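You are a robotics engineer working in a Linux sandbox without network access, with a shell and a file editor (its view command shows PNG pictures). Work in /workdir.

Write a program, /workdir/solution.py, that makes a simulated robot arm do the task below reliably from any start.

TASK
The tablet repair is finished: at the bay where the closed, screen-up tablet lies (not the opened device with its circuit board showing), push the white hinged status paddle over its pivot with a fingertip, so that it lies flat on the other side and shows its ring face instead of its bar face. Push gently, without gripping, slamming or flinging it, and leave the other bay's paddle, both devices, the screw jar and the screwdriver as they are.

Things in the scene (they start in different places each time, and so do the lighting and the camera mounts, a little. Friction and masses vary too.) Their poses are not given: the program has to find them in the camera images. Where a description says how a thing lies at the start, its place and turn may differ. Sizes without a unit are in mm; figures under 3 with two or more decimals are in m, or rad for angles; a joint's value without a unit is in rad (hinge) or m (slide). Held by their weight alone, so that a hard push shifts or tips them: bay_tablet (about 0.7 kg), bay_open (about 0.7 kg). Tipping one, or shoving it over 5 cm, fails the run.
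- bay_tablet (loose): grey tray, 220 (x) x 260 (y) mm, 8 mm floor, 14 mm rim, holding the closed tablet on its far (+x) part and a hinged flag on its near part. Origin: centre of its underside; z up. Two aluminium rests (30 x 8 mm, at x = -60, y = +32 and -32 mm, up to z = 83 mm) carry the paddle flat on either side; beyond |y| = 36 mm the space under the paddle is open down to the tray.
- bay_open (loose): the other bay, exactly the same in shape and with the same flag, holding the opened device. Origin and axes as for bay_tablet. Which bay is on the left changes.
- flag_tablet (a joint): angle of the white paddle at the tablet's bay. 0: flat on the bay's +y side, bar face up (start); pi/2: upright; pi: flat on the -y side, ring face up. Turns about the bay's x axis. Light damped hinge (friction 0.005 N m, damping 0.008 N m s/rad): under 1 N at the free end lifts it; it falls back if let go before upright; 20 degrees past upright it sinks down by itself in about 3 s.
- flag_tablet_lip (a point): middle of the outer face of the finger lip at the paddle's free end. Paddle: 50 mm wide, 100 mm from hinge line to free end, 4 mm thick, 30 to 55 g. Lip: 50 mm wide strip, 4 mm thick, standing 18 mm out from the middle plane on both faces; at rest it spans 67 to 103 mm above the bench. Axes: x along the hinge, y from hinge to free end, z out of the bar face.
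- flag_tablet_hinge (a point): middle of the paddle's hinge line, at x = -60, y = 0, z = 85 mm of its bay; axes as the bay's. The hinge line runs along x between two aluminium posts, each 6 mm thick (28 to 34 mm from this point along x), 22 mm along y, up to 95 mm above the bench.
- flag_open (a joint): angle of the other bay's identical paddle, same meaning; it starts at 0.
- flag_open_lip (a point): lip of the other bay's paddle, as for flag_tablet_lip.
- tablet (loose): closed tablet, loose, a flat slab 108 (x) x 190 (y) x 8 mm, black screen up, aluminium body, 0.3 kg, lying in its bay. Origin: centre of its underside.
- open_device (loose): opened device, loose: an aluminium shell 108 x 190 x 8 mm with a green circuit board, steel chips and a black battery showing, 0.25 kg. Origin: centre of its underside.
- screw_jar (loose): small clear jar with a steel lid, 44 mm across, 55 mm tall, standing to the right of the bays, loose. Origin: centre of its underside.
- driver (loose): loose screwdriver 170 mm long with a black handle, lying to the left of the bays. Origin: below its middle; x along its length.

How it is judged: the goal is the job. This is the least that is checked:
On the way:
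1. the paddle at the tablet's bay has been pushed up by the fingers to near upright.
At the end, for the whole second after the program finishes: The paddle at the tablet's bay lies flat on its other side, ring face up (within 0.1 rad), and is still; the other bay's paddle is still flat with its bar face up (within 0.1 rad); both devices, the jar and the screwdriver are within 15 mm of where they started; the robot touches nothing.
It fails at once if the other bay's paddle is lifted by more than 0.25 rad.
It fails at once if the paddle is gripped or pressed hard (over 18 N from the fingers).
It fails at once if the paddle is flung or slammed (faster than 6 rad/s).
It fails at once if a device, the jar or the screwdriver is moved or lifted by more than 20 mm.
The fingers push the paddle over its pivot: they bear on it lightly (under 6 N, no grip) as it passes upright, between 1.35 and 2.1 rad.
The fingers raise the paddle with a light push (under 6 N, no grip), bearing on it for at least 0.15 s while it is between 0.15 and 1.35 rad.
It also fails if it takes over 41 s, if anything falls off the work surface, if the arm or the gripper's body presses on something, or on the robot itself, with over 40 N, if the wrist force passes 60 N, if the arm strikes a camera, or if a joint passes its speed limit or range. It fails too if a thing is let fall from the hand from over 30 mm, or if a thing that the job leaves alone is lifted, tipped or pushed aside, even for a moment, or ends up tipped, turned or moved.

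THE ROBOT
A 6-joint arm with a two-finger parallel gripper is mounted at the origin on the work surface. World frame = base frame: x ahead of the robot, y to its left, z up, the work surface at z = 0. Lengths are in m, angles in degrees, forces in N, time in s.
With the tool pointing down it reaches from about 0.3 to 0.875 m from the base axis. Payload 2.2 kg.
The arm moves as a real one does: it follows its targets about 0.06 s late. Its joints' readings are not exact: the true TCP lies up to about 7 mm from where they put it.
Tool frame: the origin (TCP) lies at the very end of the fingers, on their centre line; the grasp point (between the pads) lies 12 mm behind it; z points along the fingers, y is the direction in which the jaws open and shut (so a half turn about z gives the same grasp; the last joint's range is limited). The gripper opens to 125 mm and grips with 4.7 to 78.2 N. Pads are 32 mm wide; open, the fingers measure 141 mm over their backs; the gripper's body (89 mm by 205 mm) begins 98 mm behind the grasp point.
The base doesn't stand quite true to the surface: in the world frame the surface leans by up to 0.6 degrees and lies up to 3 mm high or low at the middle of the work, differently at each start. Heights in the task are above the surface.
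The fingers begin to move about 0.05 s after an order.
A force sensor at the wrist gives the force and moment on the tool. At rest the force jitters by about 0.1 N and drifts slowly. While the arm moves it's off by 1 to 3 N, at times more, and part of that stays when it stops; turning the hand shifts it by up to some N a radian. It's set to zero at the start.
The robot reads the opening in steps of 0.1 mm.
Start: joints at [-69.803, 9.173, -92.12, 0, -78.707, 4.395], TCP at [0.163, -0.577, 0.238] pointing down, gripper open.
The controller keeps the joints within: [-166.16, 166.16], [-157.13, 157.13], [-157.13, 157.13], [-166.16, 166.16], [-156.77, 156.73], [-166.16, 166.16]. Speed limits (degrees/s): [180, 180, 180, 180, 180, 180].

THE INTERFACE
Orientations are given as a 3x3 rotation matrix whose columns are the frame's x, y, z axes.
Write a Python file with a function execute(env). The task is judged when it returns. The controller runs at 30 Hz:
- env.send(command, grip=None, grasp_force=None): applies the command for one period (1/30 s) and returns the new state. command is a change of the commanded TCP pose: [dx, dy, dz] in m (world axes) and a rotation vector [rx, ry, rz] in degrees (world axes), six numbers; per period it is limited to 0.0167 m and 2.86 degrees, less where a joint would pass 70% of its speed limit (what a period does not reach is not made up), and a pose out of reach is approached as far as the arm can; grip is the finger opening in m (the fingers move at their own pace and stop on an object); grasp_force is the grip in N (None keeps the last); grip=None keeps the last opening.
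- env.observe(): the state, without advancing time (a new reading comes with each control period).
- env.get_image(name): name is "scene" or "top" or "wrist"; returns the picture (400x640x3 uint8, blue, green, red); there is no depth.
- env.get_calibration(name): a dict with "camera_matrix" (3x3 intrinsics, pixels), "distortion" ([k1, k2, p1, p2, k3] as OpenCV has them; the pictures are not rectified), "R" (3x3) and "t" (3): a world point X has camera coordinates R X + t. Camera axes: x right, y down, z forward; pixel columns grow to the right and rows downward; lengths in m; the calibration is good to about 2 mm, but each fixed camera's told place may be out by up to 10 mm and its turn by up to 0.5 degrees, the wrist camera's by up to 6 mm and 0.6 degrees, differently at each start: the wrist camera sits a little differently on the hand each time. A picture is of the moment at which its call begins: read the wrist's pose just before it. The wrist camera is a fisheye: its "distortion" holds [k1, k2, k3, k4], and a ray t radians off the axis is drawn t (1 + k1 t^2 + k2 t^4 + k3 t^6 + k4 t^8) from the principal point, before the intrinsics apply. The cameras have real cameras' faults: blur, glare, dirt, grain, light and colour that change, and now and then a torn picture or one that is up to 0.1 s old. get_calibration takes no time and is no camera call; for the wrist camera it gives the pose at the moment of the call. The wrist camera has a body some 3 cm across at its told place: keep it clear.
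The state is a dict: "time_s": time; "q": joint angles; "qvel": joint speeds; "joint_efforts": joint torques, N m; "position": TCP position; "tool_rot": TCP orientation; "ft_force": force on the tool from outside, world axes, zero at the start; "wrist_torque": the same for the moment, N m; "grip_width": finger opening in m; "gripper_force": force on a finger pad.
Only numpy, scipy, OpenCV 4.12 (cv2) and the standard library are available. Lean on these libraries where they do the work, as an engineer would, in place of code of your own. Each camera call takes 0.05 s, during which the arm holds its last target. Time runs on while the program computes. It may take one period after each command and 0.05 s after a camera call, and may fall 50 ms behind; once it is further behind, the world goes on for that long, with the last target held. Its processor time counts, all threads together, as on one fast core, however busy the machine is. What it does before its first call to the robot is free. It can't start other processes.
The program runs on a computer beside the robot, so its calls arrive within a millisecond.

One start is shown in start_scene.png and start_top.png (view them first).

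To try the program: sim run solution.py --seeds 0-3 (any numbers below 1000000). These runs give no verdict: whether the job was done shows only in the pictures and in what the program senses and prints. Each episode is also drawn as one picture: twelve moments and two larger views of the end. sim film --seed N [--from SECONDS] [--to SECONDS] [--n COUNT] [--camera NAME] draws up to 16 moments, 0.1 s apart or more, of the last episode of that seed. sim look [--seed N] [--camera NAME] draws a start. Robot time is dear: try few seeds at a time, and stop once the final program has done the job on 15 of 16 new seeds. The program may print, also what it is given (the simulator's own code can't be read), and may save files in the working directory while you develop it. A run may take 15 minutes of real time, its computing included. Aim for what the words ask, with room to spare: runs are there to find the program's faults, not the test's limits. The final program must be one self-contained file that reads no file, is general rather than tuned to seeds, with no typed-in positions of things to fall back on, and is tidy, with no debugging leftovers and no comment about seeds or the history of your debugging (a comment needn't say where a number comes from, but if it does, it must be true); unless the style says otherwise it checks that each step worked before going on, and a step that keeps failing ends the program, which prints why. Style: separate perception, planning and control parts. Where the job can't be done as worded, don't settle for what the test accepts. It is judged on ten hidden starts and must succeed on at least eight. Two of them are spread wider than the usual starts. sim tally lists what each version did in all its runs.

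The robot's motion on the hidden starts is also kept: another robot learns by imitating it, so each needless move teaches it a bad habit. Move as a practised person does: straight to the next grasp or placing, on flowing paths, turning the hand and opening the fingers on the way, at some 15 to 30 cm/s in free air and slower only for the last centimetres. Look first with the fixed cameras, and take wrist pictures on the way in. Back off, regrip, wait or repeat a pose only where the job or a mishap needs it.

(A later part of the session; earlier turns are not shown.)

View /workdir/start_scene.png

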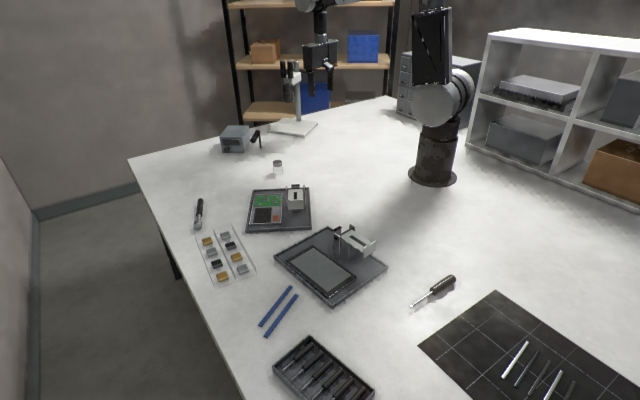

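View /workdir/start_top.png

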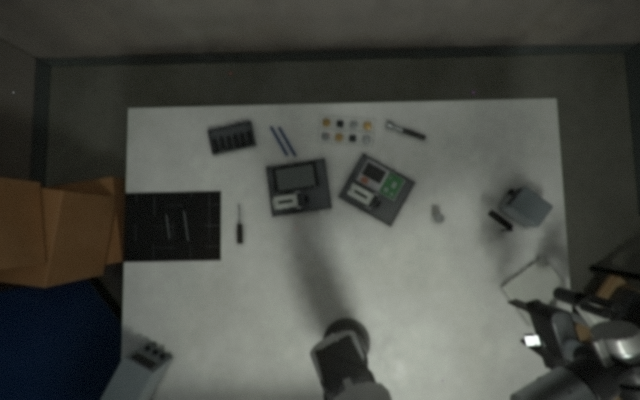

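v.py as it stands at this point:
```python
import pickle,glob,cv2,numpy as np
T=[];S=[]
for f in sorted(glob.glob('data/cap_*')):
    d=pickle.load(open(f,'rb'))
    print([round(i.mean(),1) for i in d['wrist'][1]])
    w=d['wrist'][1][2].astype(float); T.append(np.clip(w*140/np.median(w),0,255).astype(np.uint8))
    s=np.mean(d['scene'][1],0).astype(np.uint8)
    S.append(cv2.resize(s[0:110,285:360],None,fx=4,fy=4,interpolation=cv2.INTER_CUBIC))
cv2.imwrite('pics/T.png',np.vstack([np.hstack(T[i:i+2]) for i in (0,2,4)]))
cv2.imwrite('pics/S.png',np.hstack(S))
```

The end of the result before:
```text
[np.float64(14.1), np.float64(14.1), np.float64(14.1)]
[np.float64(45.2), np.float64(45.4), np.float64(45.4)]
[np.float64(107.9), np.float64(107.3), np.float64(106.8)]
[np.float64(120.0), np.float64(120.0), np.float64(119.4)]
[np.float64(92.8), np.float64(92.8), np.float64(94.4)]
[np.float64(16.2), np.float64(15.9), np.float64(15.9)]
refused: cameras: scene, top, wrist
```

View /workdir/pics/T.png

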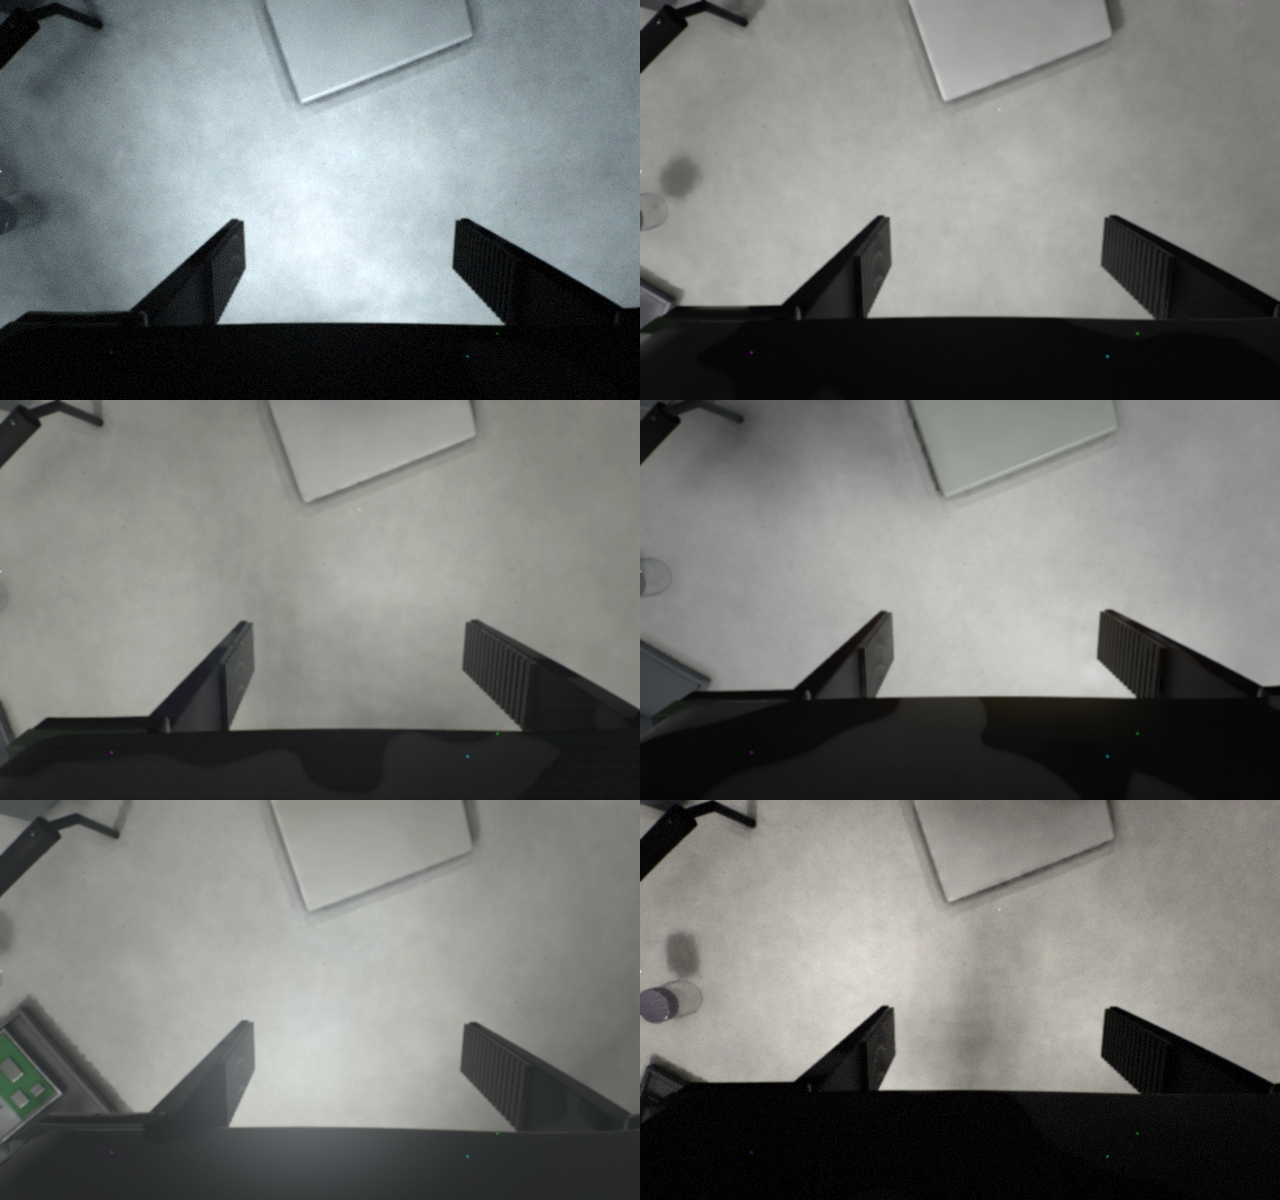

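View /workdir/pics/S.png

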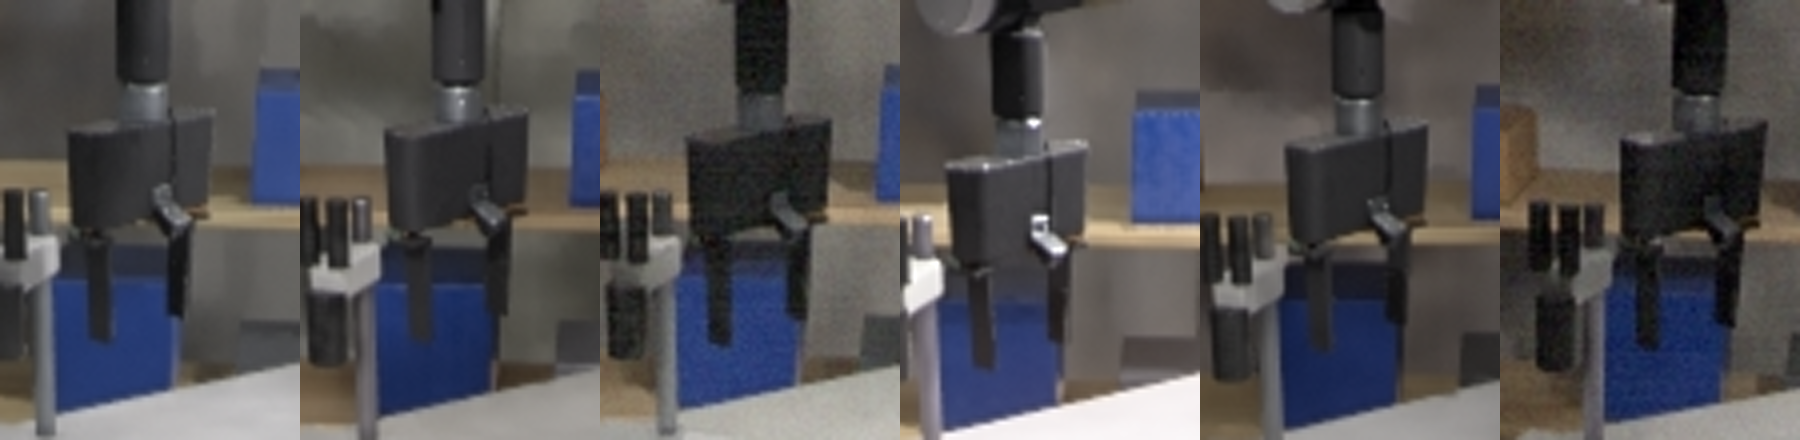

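```bash
cd /workdir; cat > coarse.py <<'E'
import cv2, numpy as np
from scipy import ndimage
from scipy.spatial.transform import Rotation
TRAY_HALF=(0.110,0.130); RIM_Z=0.014
class View:
    def __init__(s,img,cal,fisheye):
        s.image=img; s.K=np.asarray(cal['camera_matrix'],float); s.D=np.asarray(cal['distortion'],float)
        s.R=np.asarray(cal['R'],float); s.t=np.asarray(cal['t'],float); s.fisheye=fisheye; s.centre=-s.R.T@s.t
    def project(s,p):
        c=(p.reshape(-1,3)@s.R.T+s.t).reshape(-1,1,3); z=np.zeros(3)
        f=cv2.fisheye.projectPoints if s.fisheye else cv2.projectPoints
        return f(c,z,z,s.K,s.D)[0].reshape(*p.shape[:-1],2)
def to_world(pose,p):
    return p@Rotation.from_euler('z',pose[3]).as_matrix().T+pose[:3]
CELL=0.005; GX=np.arange(0.15,1.0,CELL); GY=np.arange(-0.65,0.65,CELL)
YAWS=np.radians(np.arange(-87,90,3))
def plan_view(v):
    g=np.stack(np.meshgrid(GX,GY,[RIM_Z/2],indexing='ij'),-1)[:,:,0]
    return cv2.remap(v.image,v.project(g).astype(np.float32),None,cv2.INTER_LINEAR,borderMode=cv2.BORDER_REPLICATE)
def tray_scores(v):
    L=np.log(cv2.GaussianBlur(plan_view(v).astype(np.float32).mean(2),(0,0),1.0)+4)
    gx,gy=np.gradient(L); m=np.hypot(gx,gy)+0.04; gx/=m; gy/=m
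    pad=40; H,W=L.shape; gx=np.pad(gx,pad); gy=np.pad(gy,pad)
    out=[]
    for yaw in YAWS:
        ax=np.array([[np.cos(yaw),np.sin(yaw)],[-np.sin(yaw),np.cos(yaw)]],np.float32); sides=[]
        for k in (0,1):
            g=gx*ax[k,0]+gy*ax[k,1]; g=g*np.abs(g)
            for sg in (-1,1):
                c=sg*TRAY_HALF[k]*ax[k]+np.linspace(-.9,.9,12)[:,None]*TRAY_HALF[1-k]*ax[1-k]
                sides.append(sg*sum(g[i:i+H,j:j+W] for i,j in np.rint(c/CELL).astype(int)+pad)/12)
        out.append(0.5*(np.mean(sides,0)+np.min(sides,0)))
    return np.array(out)
def green(v,pose):
    g=np.stack(np.meshgrid(np.linspace(0,.095,20),np.linspace(-.1,.1,40),[0.016]),-1)[:,:,0]
    c=cv2.remap(cv2.blur(v.image,(3,3)),v.project(to_world(pose,g)).astype(np.float32),None,cv2.INTER_LINEAR).astype(float)+3
    return np.mean(c[...,1]>1.3*np.maximum(c[...,0],c[...,2]))
def find(views):
    S=[tray_scores(v) for v in views]
    J=sum(ndimage.maximum_filter(s,(3,7,7)) + 0.1*s for s in S)/len(S)
    res=[]
    for _ in range(3):
        k=np.unravel_index(J.argmax(),J.shape)
        lo=np.maximum(np.array(k)-(1,3,3),0); win=tuple(slice(a,b) for a,b in zip(lo,np.array(k)+(2,4,4)))
        P=[];w=[]
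        for s in S:
            a,i,j=lo+np.unravel_index(s[win].argmax(),s[win].shape); P.append([GX[i],GY[j],0,YAWS[a]]); w.append(s[a,i,j])
        res.append((np.average(P,0,np.maximum(w,.01)**2),np.array(P),w))
        J[:,np.hypot(*np.meshgrid(GX-GX[k[1]],GY-GY[k[2]],indexing='ij'))<0.21]=-1
    return res
if __name__=='__main__':
    import glob,pickle,time
    np.set_printoptions(precision=3,suppress=True,linewidth=200)
    for f in sorted(glob.glob('data/cap_*')):
        d=pickle.load(open(f,'rb')); V=[View(d[n][1][0],d[n][0],False) for n in('top','scene')]
        t=time.process_time(); r=find(V); print(f,time.process_time()-t)
        for p,P,w in r: print('  ',p,P[0]-P[1],np.array(w),[round(float(green(v,q)),2) for v,q in zip(V,P)])
E
python3 coarse.py
```

```text
data/cap_13600.pkl 0.26201802100000005
   [ 0.523 -0.073  0.     0.439] [-0.02  -0.005  0.    -0.052] [0.596 0.476] [0.0, 0.0]
   [0.531 0.263 0.    0.262] [-0.015  0.005  0.     0.   ] [0.577 0.456] [0.17, 0.19]
   [ 0.953  0.508  0.    -1.361] [-0.005 -0.005  0.     0.   ] [0.141 0.151] [0.0, 0.0]
data/cap_20080.pkl 0.2343431199999999
   [ 0.628  0.281  0.    -0.314] [-0.005 -0.01   0.     0.   ] [0.44  0.523] [0.07, 0.24]
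   [ 0.636 -0.234  0.    -0.329] [-0.005 -0.02   0.     0.052] [0.532 0.335] [0.0, 0.0]
   [ 0.487  0.642  0.    -1.518] [-0.005 -0.005  0.     0.   ] [0.158 0.157] [0.0, 0.0]
data/cap_24912.pkl 0.24147117600000012
   [ 0.598 -0.175  0.     0.438] [ 0.02   0.     0.    -0.052] [0.534 0.407] [0.06, 0.2]
   [ 0.55   0.229  0.    -0.157] [0.   0.01 0.   0.  ] [0.366 0.416] [0.0, 0.0]
   [ 0.947  0.495  0.    -1.361] [0.025 0.    0.    0.   ] [0.142 0.152] [0.0, 0.0]
data/cap_31216.pkl 0.24261608600000018
   [ 0.587 -0.273  0.    -0.314] [0.01 0.01 0.   0.  ] [0.535 0.327] [0.14, 0.15]
   [ 0.597  0.298  0.    -0.121] [-0.015  0.015  0.     0.105] [0.549 0.236] [0.0, 0.0]
   [0.506 0.643 0.    1.518] [-0.015  0.005  0.     0.   ] [0.172 0.148] [0.0, 0.0]
data/cap_3932.pkl 0.238753443
   [ 0.643  0.167  0.    -0.291] [ 0.005 -0.015  0.    -0.052] [0.602 0.529] [0.0, 0.0]
   [ 0.542 -0.265  0.    -0.698] [-0.005 -0.03   0.     0.052] [0.639 0.444] [0.32, 0.14]
   [ 0.501  0.645  0.    -1.518] [0.025 0.    0.    0.   ] [0.163 0.118] [0.0, 0.0]
data/cap_60728.pkl 0.2401419050000002
   [ 0.462 -0.202  0.    -0.278] [-0.005  0.005  0.     0.052] [0.614 0.405] [0.0, 0.0]
   [ 0.577  0.166  0.    -0.034] [-0.005  0.01   0.    -0.052] [0.564 0.414] [0.05, 0.14]
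   [0.523 0.642 0.    1.518] [-0.005  0.005  0.     0.   ] [0.143 0.162] [0.0, 0.0]
```

```bash
cd /workdir; sed '/^if __name__/,$d' coarse.py > app.py; cat >> app.py <<'E'
import pickle
from scipy.interpolate import BSpline
from scipy.spatial.transform import Slerp
def hand(bay,y,z,a,back=0):
    Rb=Rotation.from_euler('z',bay[3]).as_matrix()
    R=Rb@np.array([[0,-np.cos(a),np.sin(a)],[-1,0,0],[0,-np.sin(a),-np.cos(a)]]).T
    return to_world(bay,np.array([-.06,y,z]))-R@np.array([.016+.009,.0665,-.02+back]),R
def execute(env):
    V=[View(env.get_image(n),env.get_calibration(n),False) for n in('top','scene')]
    r=find(V)[:2]
    bay=min(r,key=lambda b:sum(green(v,q) for v,q in zip(V,b[1])))[0]
    s=env.observe(); p=s['position'].copy(); R=Rotation.from_matrix(s['tool_rot']); a=np.radians(45)
    p3,R3=hand(bay,.1,.067,a,.06); p2,_=hand(bay,.1,.067,a,.14); p1,_=hand(bay,.1,.067,a,.24)
    c=BSpline([0,0,0,.8,1,1,1],[p,p1,p2,p3],2)(np.linspace(0,1,400)); L=np.r_[0,np.cumsum(np.linalg.norm(np.diff(c,axis=0),axis=1))]
    sl=Slerp([0,1],Rotation.from_matrix([s['tool_rot'],R3])); log=[];pics=[]; d=0;v=0;n=0
    def shot():
        st=env.observe(); cal=env.get_calibration('wrist'); pics.append((st,cal,env.get_image('wrist')))
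    while d<L[-1]:
        v=min(v+.6/30,.28,.03+1.3*(L[-1]-d)); d+=v/30
        q=np.array([np.interp(d,L,c[:,i]) for i in range(3)]); u=min(d/(L[-1]-.1),1); Rq=sl(u*u*(3-2*u))
        s=env.send(np.r_[q-p,(Rq*R.inv()).as_rotvec(degrees=True)]); p,R=q,Rq; log.append((s,p,R.as_matrix())); n+=1
        if L[-1]-d<.2 and n%8==0: shot()
    for _ in range(15): log.append((env.send(np.zeros(6)),p,R.as_matrix()))
    shot()
    k=abs(hash(V[0].t[0]))%100000; print(k,bay,s['q'])
    pickle.dump(dict(bay=bay,log=log,pics=pics),open(f'/workdir/data/app_{k}.pkl','wb'))
E
sim run app.py --seeds 0-3
```

```text
seed 0: ran (8.13 s, 0.32 s of it while the program computed)
  peaks (forces smoothed over 0.04 s; joint_speed as a share of its limit): {'wrist_N': 8.58, 'joint_speed': 0.73}
  printed:
    24912 [ 0.55        0.22946665  0.         -0.15707963] [  48.55423135   63.79786951  -44.59220569  -24.45716498 -110.56908556
      146.85572137]
seed 1: ran (6.95 s, 0.32 s of it while the program computed)
  peaks (forces smoothed over 0.04 s; joint_speed as a share of its limit): {'wrist_N': 9.13, 'joint_speed': 0.53}
  printed:
    13600 [ 0.52283466 -0.07304133  0.          0.43939013] [  45.18829913   10.31694444 -128.13534724  -45.9461151   -68.91581875
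      137.97434141]
seed 2: ran (8.14 s, 0.33 s of it while the program computed)
  peaks (forces smoothed over 0.04 s; joint_speed as a share of its limit): {'wrist_N': 4.33, 'joint_speed': 0.7}
  printed:
    3932 [ 0.64281452  0.16655644  0.         -0.29127296] [  38.78264985   64.19835603  -44.45478107  -25.41951241 -106.83087151
      144.9469296 ]
seed 3: ran (7.0 s, 0.32 s of it while the program computed)
  peaks (forces smoothed over 0.04 s; joint_speed as a share of its limit): {'wrist_N': 7.17, 'joint_speed': 0.43}
  printed:
    20080 [ 0.63642815 -0.23428741  0.         -0.3291148 ] [ 14.21031897  49.80746025 -70.2290047  -36.75001954 -89.24796423
     133.47957604]
seed 0 drawn, picture: /workdir/pics/film_10_0.png
seed 1 drawn, picture: /workdir/pics/film_10_1.png
seed 2 drawn, picture: /workdir/pics/film_10_2.png
seed 3 drawn, picture: /workdir/pics/film_10_3.png
4 run
```

```bash
cd /workdir; cat > v.py <<'E'
import pickle,glob,cv2,numpy as np
from scipy.spatial.transform import Rotation as Ro
np.set_printoptions(precision=1,suppress=True,linewidth=200)
rows=[]
for f in sorted(glob.glob('data/app_*')):
    d=pickle.load(open(f,'rb')); print(f,len(d['pics']),[int(p[2].mean()) for p in d['pics']])
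    rows.append(np.hstack([np.clip(p[2]*(220/np.percentile(p[2],98)),0,255).astype(np.uint8) for p in [d['pics'][i] for i in (1,3,-1)]]))
    for s,p,R in d['log'][::14]+d['log'][-1:]:
        print(round(s['time_s'],2),(s['position']-p)*1e3,Ro.from_matrix(s['tool_rot']@R.T).as_rotvec(degrees=True),s['ft_force'],s['q'])
cv2.imwrite('pics/T.png',np.vstack(rows))
E
python3 v.py
```

View /workdir/pics/T.png

View /workdir/pics/film_10_0.png

```text
data/app_13600.pkl 8 [15, 15, 17, 18, 18, 18, 17, 18]
0.45 [-0.2 -0.6  0. ] [ 0. -0.  0.] [-0.1  0.   0.1] [-69.8   9.2 -92.7   0.1 -78.7   4.4]
0.92 [ -5.1 -19.4   5.1] [-0.   0.1 -0.2] [-0.8 -1.1 -0.4] [ -65.7    1.2 -101.    -0.   -77.     8.4]
1.38 [ -5.3 -18.7   6.7] [ 0.5  0.2 -0.3] [0.7 0.4 0.6] [ -52.7  -19.4 -120.2   -2.   -72.4   20.7]
1.85 [ -5.3 -20.1   7.4] [ 0.7 -0.  -0.5] [0.2 0.4 1.9] [ -26.7  -42.6 -137.9  -11.9  -71.6   46.9]
2.32 [ -4.  -18.5   7.5] [ 1.1 -0.3 -0.2] [0.7 0.6 0.9] [  15.7  -50.6 -147.5  -28.8  -79.7   88.7]
2.78 [ -6.3 -18.8   5.8] [ 0.9  0.1 -0. ] [-0.3  0.6  1.6] [  44.   -28.6 -142.3  -36.4  -82.7  120.3]
3.3 [ -7.  -17.    8.8] [ 0.  -0.  -0.1] [0.  0.7 0.5] [  53.8   -3.3 -128.3  -38.4  -82.3  133.6]
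3.87 [-1.6  0.5 11.6] [-0.4 -0.3  0. ] [-1.4  2.7  1.2] [  51.5    6.7 -124.5  -41.   -77.   136.3]
4.43 [-0.3 -5.   6.5] [-0.7 -0.1 -0.1] [ 0.  -0.8 -0.5] [  47.4    9.  -127.   -44.   -71.8  137.2]
4.95 [ 0.5 -3.7  7.2] [-0.6 -0.2 -0. ] [-0.6  0.2  0.1] [  45.5   10.1 -127.9  -45.7  -69.3  137.9]
5.47 [ 1.1 -5.2  5.7] [-0.6 -0.2 -0. ] [-0.2  0.8  0.5] [  45.1   10.4 -128.2  -46.1  -68.7  138. ]
5.6 [ 1.  -5.3  5.6] [-0.6 -0.2 -0. ] [-0.3  0.7  0.2] [  45.1   10.4 -128.2  -46.1  -68.7  138. ]
data/app_20080.pkl 7 [51, 51, 54, 55, 54, 55, 55]
0.45 [-0.4 -0.5  0. ] [ 0. -0.  0.] [-0.2 -0.  -0.1] [-69.8   9.2 -92.7   0.1 -78.7   4.4]
0.92 [-11.1 -16.1   5.6] [-0.1 -0.1  0.2] [-1.  -0.3 -0.5] [-63.9   4.4 -97.7  -0.4 -77.3  11.1]
1.38 [-10.6 -15.1   6.9] [ 0.5 -0.1  0.7] [-0.7 -0.4  0.6] [ -47.    -6.  -109.2   -5.2  -72.1   33.6]
1.85 [-10.8 -14.9   8. ] [ 0.8 -0.2  1. ] [-1.1 -1.   0.2] [ -24.4   -9.5 -115.9  -17.1  -69.4   67.4]
2.32 [-11.4 -14.4   6.2] [ 1.  -0.1  1.1] [ 0.6 -0.5 -0.4] [  -3.3    0.5 -111.9  -28.7  -74.   100.8]
2.78 [-11.6 -14.3   5.2] [0.8 0.2 0.9] [-0.1 -0.8 -0.2] [ 10.   19.4 -96.4 -33.7 -83.9 121.9]
3.25 [-10.8 -12.8   4.9] [0.1 0.4 0.5] [ 0.6 -0.3 -0.5] [ 17.   40.1 -73.2 -34.8 -95.  130.4]
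3.82 [1.1 0.4 8.8] [-0.6  0.5 -0. ] [ 1.2 -0.1  1.1] [ 17.7  51.  -61.8 -35.3 -97.2 131.6]
4.38 [-0.  -4.7  6.2] [-0.5  0.4 -0.1] [-1.2 -1.3 -1.1] [ 15.5  50.1 -67.4 -36.  -92.3 132.8]
4.9 [ 1.6 -3.5  7.5] [-0.5  0.2 -0. ] [-0.4  0.  -0.4] [ 14.5  49.8 -69.6 -36.6 -89.9 133.3]
5.42 [ 0.6 -5.5  5.6] [-0.5  0.3 -0.1] [-0.2 -0.1 -0.3] [ 14.1  49.8 -70.4 -36.7 -89.2 133.5]
5.65 [ 0.5 -5.5  5.5] [-0.5  0.3 -0.1] [-0.1 -0.2 -0.4] [ 14.1  49.8 -70.4 -36.7 -89.2 133.5]
data/app_24912.pkl 7 [113, 114, 116, 119, 123, 125, 125]
0.45 [-0.3 -0.5 -0.1] [ 0.  0. -0.] [-0.2  0.1 -0.6] [-69.8   9.5 -92.7   0.1 -78.7   4.4]
0.92 [ -6.  -19.5   7.7] [-0.5 -0.1  0. ] [-0.8 -1.3 -1.4] [ -65.3    2.1 -100.1   -0.1  -77.6    9.2]
1.38 [ -5.9 -18.9   9.3] [-0.2 -0.1  0.3] [ 0.2  0.9 -0.3] [ -51.7  -13.9 -115.3   -2.2  -75.7   24.9]
1.85 [ -5.4 -19.9  10. ] [-0.1 -0.3  0.4] [ 0.3 -0.2 -0.9] [ -29.4  -27.7 -127.    -8.3  -75.9   51.4]
2.32 [ -5.1 -19.6  10.5] [ 0.2 -0.4  0.6] [0.1 0.7 1.3] [   0.1  -30.2 -131.1  -16.9  -79.4   86. ]
2.78 [ -6.8 -19.7   8.7] [ 0.3 -0.   0.7] [ 0.9 -0.  -1.9] [  23.9  -16.3 -124.7  -21.9  -83.7  115.5]
3.25 [ -6.9 -20.2   8.1] [0.2 0.2 0.6] [ 0.1 -0.4 -0.6] [  37.4    4.5 -109.3  -23.2  -89.5  133.5]
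3.72 [ -6.7 -20.6   7.2] [-0.1  0.4  0.5] [-0.3 -0.6 -0.9] [ 44.6  25.8 -87.8 -23.3 -98.4 142.7]
4.18 [ -6.8 -20.6   6.1] [-0.5  0.5  0.3] [ 0.4 -1.4 -0.9] [  48.7   48.   -59.1  -23.6 -110.3  145.6]
4.7 [ -6.  -18.6  13.7] [-0.8  0.3  0.3] [0.6 0.9 0. ] [  50.7   78.9  -11.   -27.6 -128.2  139.6]
5.27 [-6.5 -8.6 15.7] [-1.   0.3  0.5] [ 0.1 -0.5 -1.5] [  50.    69.8  -31.2  -25.1 -118.1  144.4]
5.83 [ -4.7 -11.4  17.7] [-0.8  0.1  0.3] [ 0.4  0.2 -0.7] [  49.    65.4  -40.8  -24.6 -112.8  146.2]
6.35 [ -4.6 -14.5  17.1] [-0.8  0.1  0.2] [-0.1 -0.7 -1.2] [  48.5   63.7  -45.   -24.4 -110.4  146.9]
6.78 [ -4.6 -14.4  17.1] [-0.8  0.1  0.2] [-0.   0.  -0.9] [  48.5   63.7  -45.   -24.4 -110.4  146.9]
data/app_3932.pkl 7 [108, 108, 111, 112, 116, 119, 120]
0.46 [-0.3 -0.6  0. ] [ 0. -0.  0.] [-0. -0. -0.] [-69.8   9.2 -92.1   0.1 -78.7   4.4]
0.93 [ -9.  -14.9   1.5] [0.1 0.1 0. ] [-0.7 -1.3  0.6] [-64.8   2.8 -99.1  -0.2 -77.6   9.9]
1.39 [ -8.4 -14.    2.9] [ 0.4 -0.1  0.4] [ 0.1 -0.9 -0.8] [ -50.2  -10.6 -112.5   -2.4  -75.2   27.1]
1.86 [ -8.2 -13.9   3.4] [ 0.7 -0.2  0.5] [-0.2 -0.5 -0.3] [ -28.7  -20.2 -121.8   -8.7  -74.2   54. ]
2.33 [ -8.9 -12.9   2.1] [ 1.1 -0.3  0.7] [-0.3  0.1 -1. ] [  -3.7  -19.  -123.7  -16.9  -76.3   86.1]
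2.79 [ -8.8 -12.6   1.7] [ 1.3 -0.2  0.7] [-0.2 -0.2 -1.4] [  16.1   -5.3 -115.5  -22.2  -81.   112.8]
3.26 [ -9.1 -12.6   0.6] [ 1.2 -0.   0.7] [-0.6 -0.7 -0.5] [ 28.1  14.1 -98.8 -23.9 -88.8 129.8]
3.73 [ -9.3 -12.7  -0.6] [1.  0.1 0.6] [-0.6 -0.7  0.6] [ 34.9  35.2 -75.  -24.3 -99.8 138.7]
4.19 [ -9.5 -12.8  -0.8] [0.6 0.2 0.4] [-0.5  0.3  0.4] [  39.    60.8  -39.   -25.6 -115.3  140.3]
4.71 [-43.6 -46.3   5.9] [ 1.2 -1.   1.2] [-1.  -0.6  3.2] [  41.    83.6   -3.1  -29.3 -127.7  135.8]
5.28 [-41.8 -35.4   4.1] [ 1.3 -1.2  1.6] [-0.2  0.5  0.1] [  40.3   69.6  -31.6  -25.8 -114.1  142.6]
5.84 [-40.9 -39.5   3.7] [ 1.3 -1.3  1.3] [0.  0.4 0.8] [  39.2   65.6  -40.8  -25.5 -109.   144.3]
6.36 [-41.8 -42.8   1.8] [ 1.2 -1.2  1.3] [-0.5  1.8  1.8] [  38.7   64.1  -44.7  -25.4 -106.7  145. ]
6.79 [-41.5 -42.9   1.5] [ 1.3 -1.2  1.3] [-0.1  0.8  0.6] [  38.7   64.1  -44.8  -25.4 -106.6  145. ]
```

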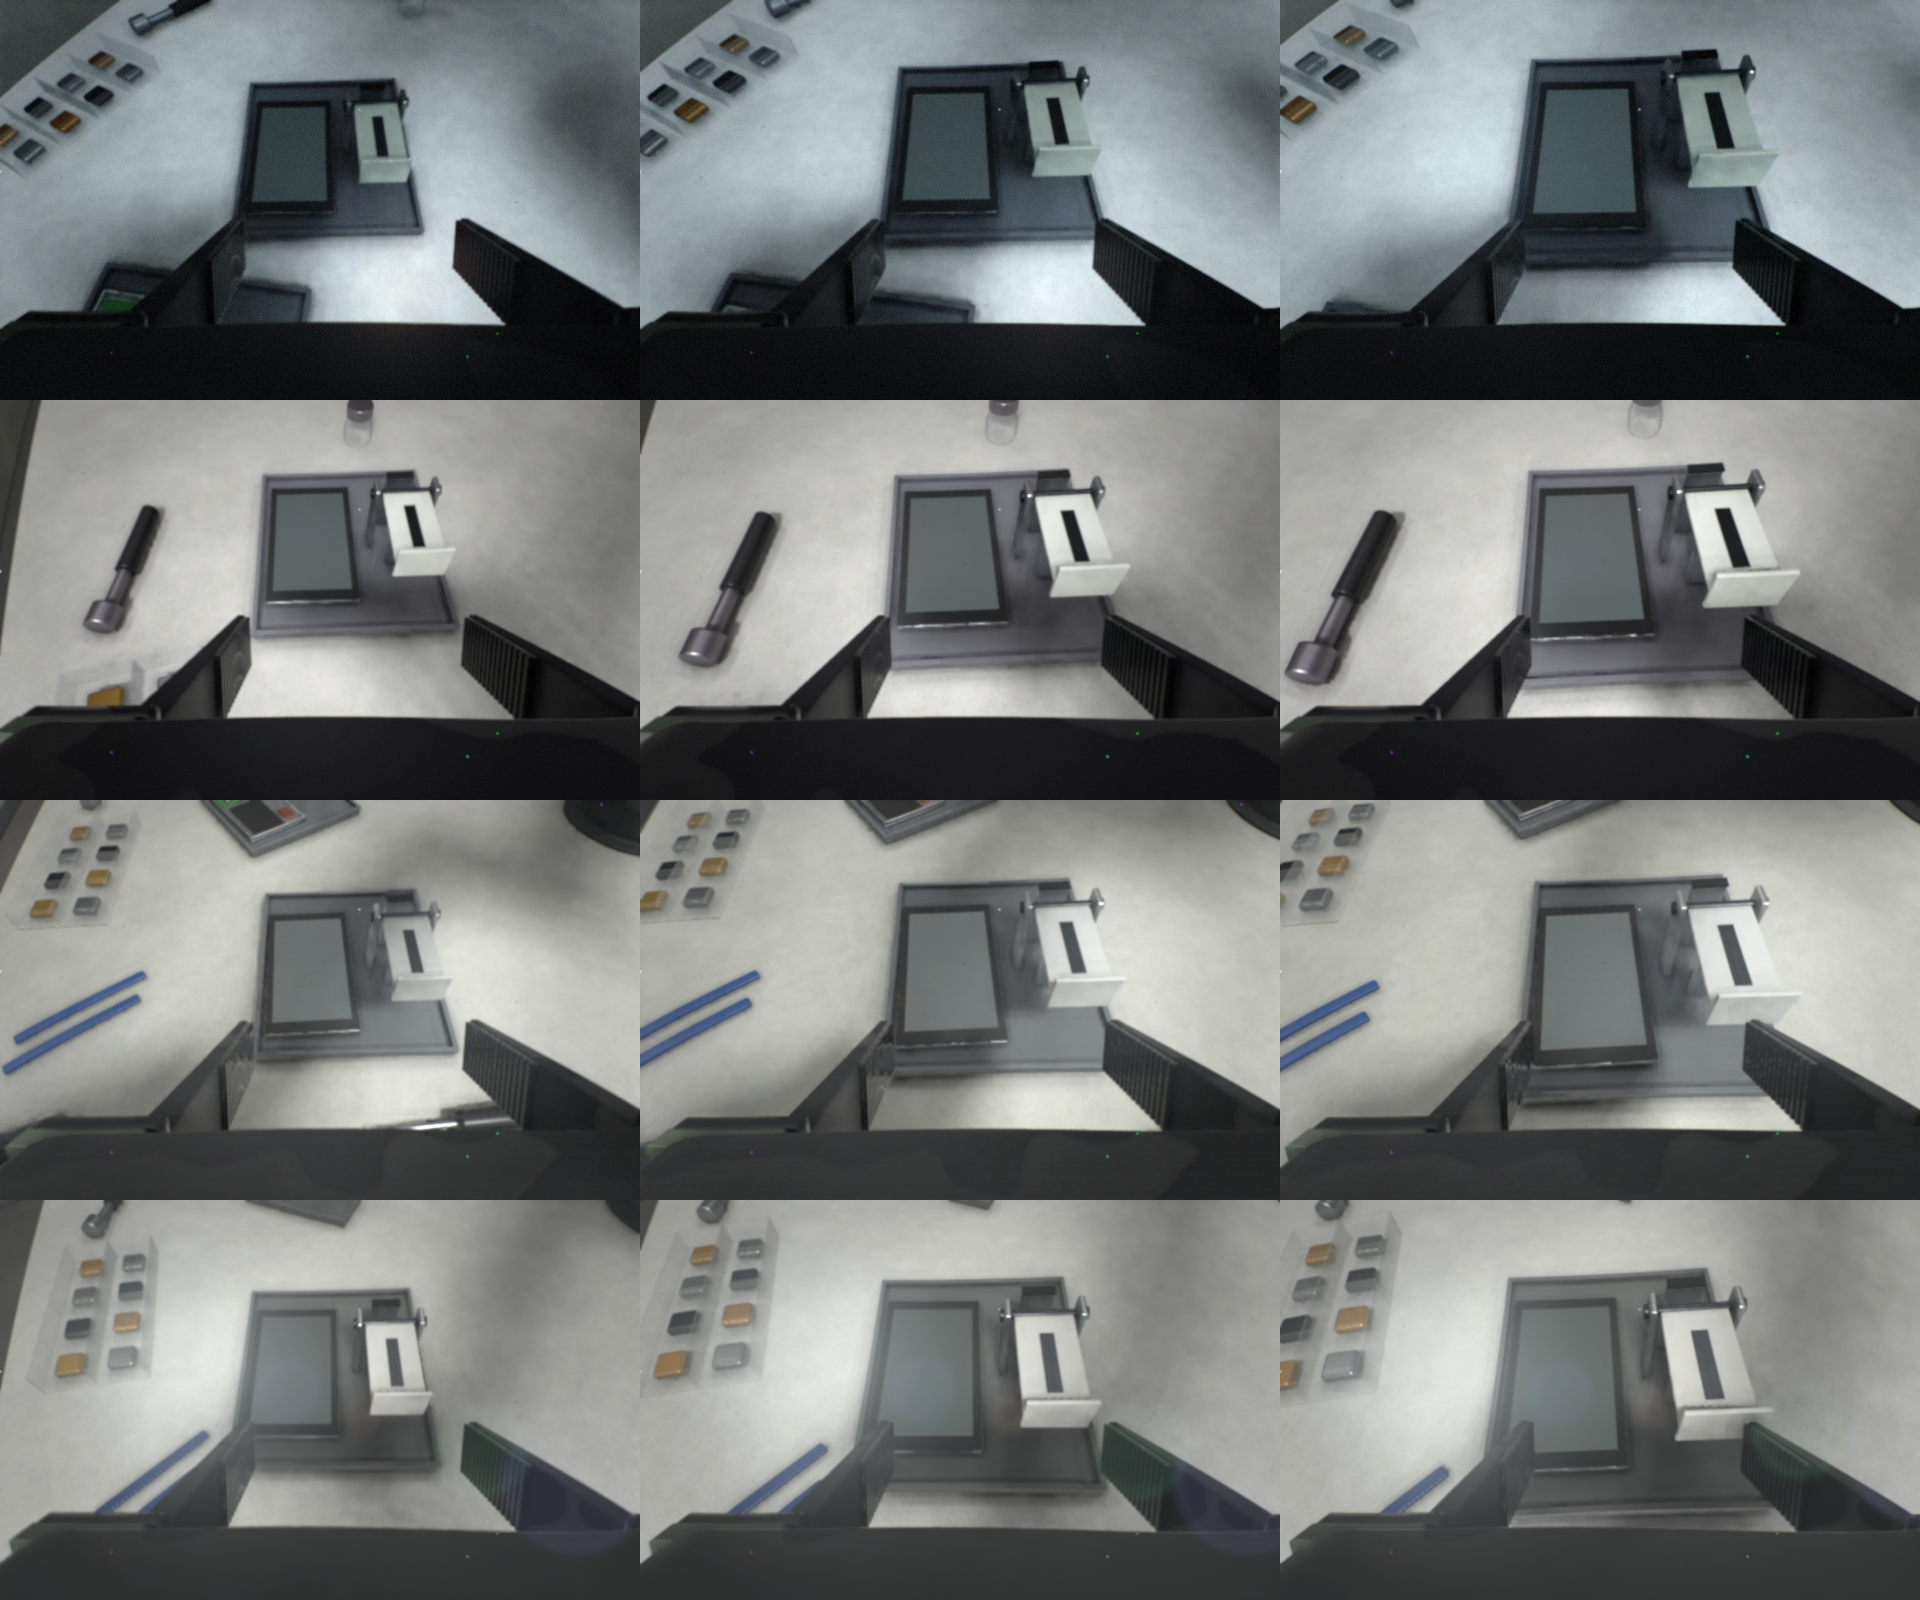

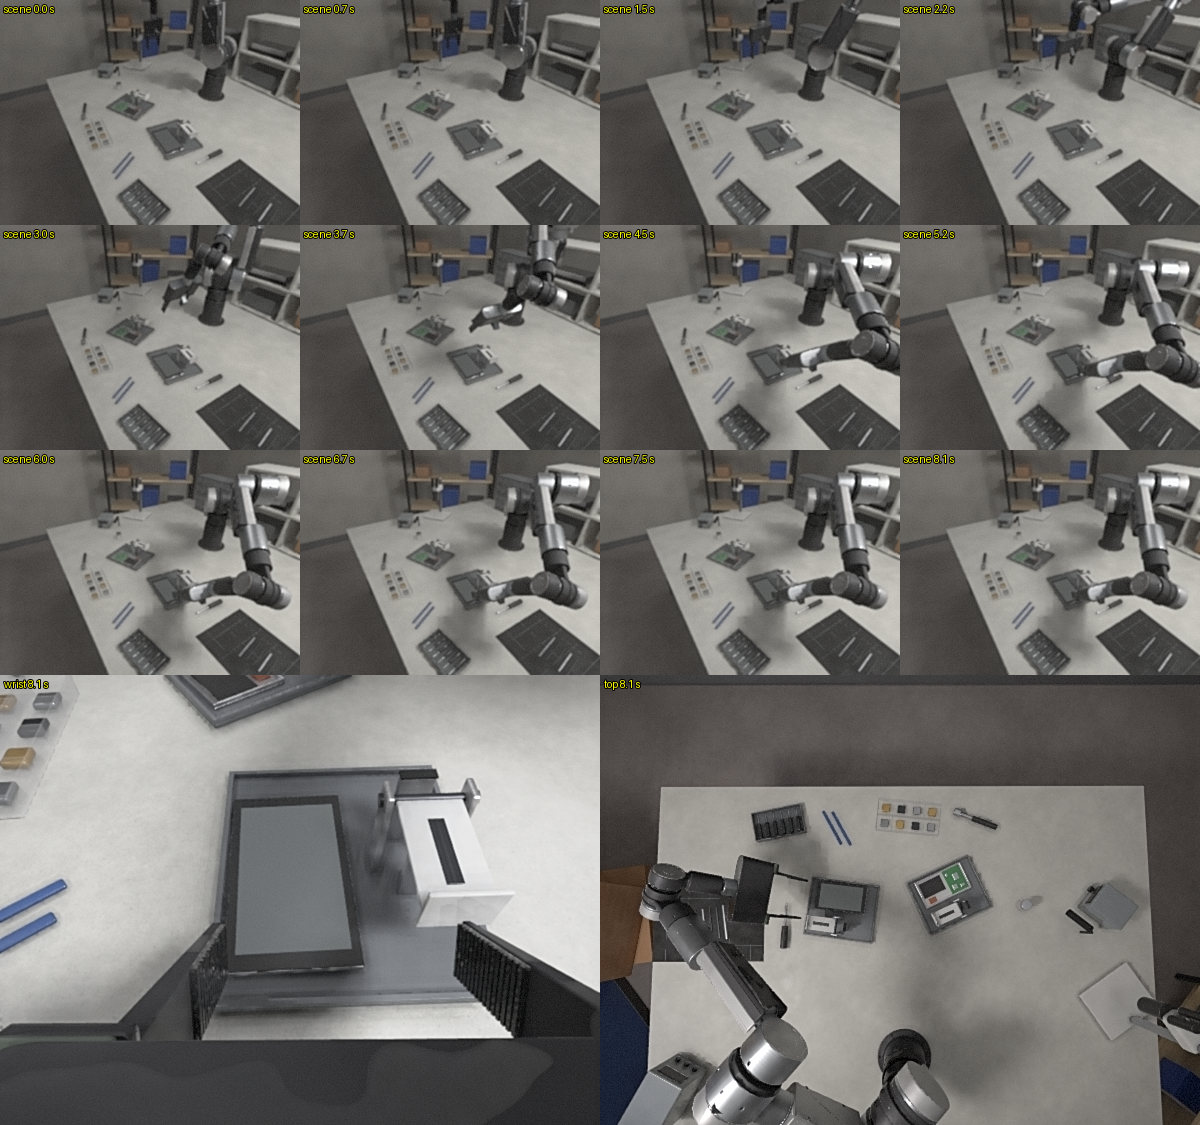

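```bash
cd /workdir; cat > kin.py <<'E'
import pickle,glob,numpy as np,cv2
from scipy.spatial.transform import Rotation as Ro
from coarse import *
np.set_printoptions(precision=4,suppress=True,linewidth=200)
S=[s for f in glob.glob('data/app_*') for s,_,_ in pickle.load(open(f,'rb'))['log']]
q=np.radians([s['q'] for s in S]);P=np.array([s['position'] for s in S]);R=np.array([s['tool_rot'] for s in S])
import itertools
for a,b,c,o in itertools.product((1,-1),(1,-1),(1,-1),(0,np.pi)):
    M=Ro.from_euler('ZY',np.c_[q[:,0],q[:,1]-q[:,2]])*Ro.from_euler('ZYZ',np.c_[a*q[:,3],b*q[:,4],c*q[:,5]+o])
    e=(M.inv()*Ro.from_matrix(R)).magnitude().max()
    if e<.1: print(a,b,c,o,e)
def u(t): return np.c_[np.sin(t)*np.cos(q[:,0]),np.sin(t)*np.sin(q[:,0]),np.cos(t)]
A=np.stack([u(0*q[:,0]),u(q[:,1]),u(q[:,1]-q[:,2]),R[:,:,2],u(q[:,1]-q[:,2]+np.pi/2),np.c_[-np.sin(q[:,0]),np.cos(q[:,0]),0*q[:,0]]],-1).reshape(-1,6)
x=np.linalg.lstsq(A,P.ravel())[0];print(x,abs(A@x-P.ravel()).max())
# fingertip corners in the tool frame
ims=[]
for f in sorted(glob.glob('data/cap_*')):
    d=pickle.load(open(f,'rb'));s=d['state'];v=View(d['wrist'][1][0],d['wrist'][0],True)
    print(s['tool_rot'].T@(v.centre-s['position']))
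    g=np.stack(np.meshgrid(np.arange(.03,-.03,-.00025),np.arange(-.09,.09,.00025),[0],indexing='ij'),-1)[:,:,0]
    im=cv2.remap(v.image,v.project(g@s['tool_rot'].T+s['position']).astype(np.float32),None,1);im=np.clip(im*(200/np.percentile(im,80)),0,255).astype(np.uint8)
    for x in(.016,-.016): im[int((.03-x)/.00025)]=(0,0,255)
    for y in(.0625,-.0625,.0705,-.0705): im[:,int((.09+y)/.00025)]=(0,0,255)
    ims.append(im)
cv2.imwrite('pics/T.png',np.vstack([np.hstack(ims[i:i+2]) for i in (0,2,4)]))
ims=[]
for f in sorted(glob.glob('data/app_*')):
    im=pickle.load(open(f,'rb'))['pics'][-1][2][40:250,360:540];ims.append(cv2.resize(np.clip(im*(230/np.percentile(im,98)),0,255).astype(np.uint8),None,fx=2.6,fy=2.6,interpolation=cv2.INTER_CUBIC))
cv2.imwrite('pics/S.png',np.hstack(ims))
E
python3 kin.py
```

View /workdir/pics/T.png

View /workdir/pics/S.png

```text
1 -1 1 3.141592653589793 1.249000902703301e-15
[ 0.3177  0.3997  0.5376  0.3856 -0.0395 -0.0426] 0.02186450451884031
[ 0.0693 -0.0201 -0.2034]
[ 0.0693 -0.0201 -0.2034]
[ 0.0692 -0.02   -0.203 ]
[ 0.0692 -0.02   -0.203 ]
[ 0.0693 -0.0201 -0.2034]
[ 0.0693 -0.0201 -0.2034]
```

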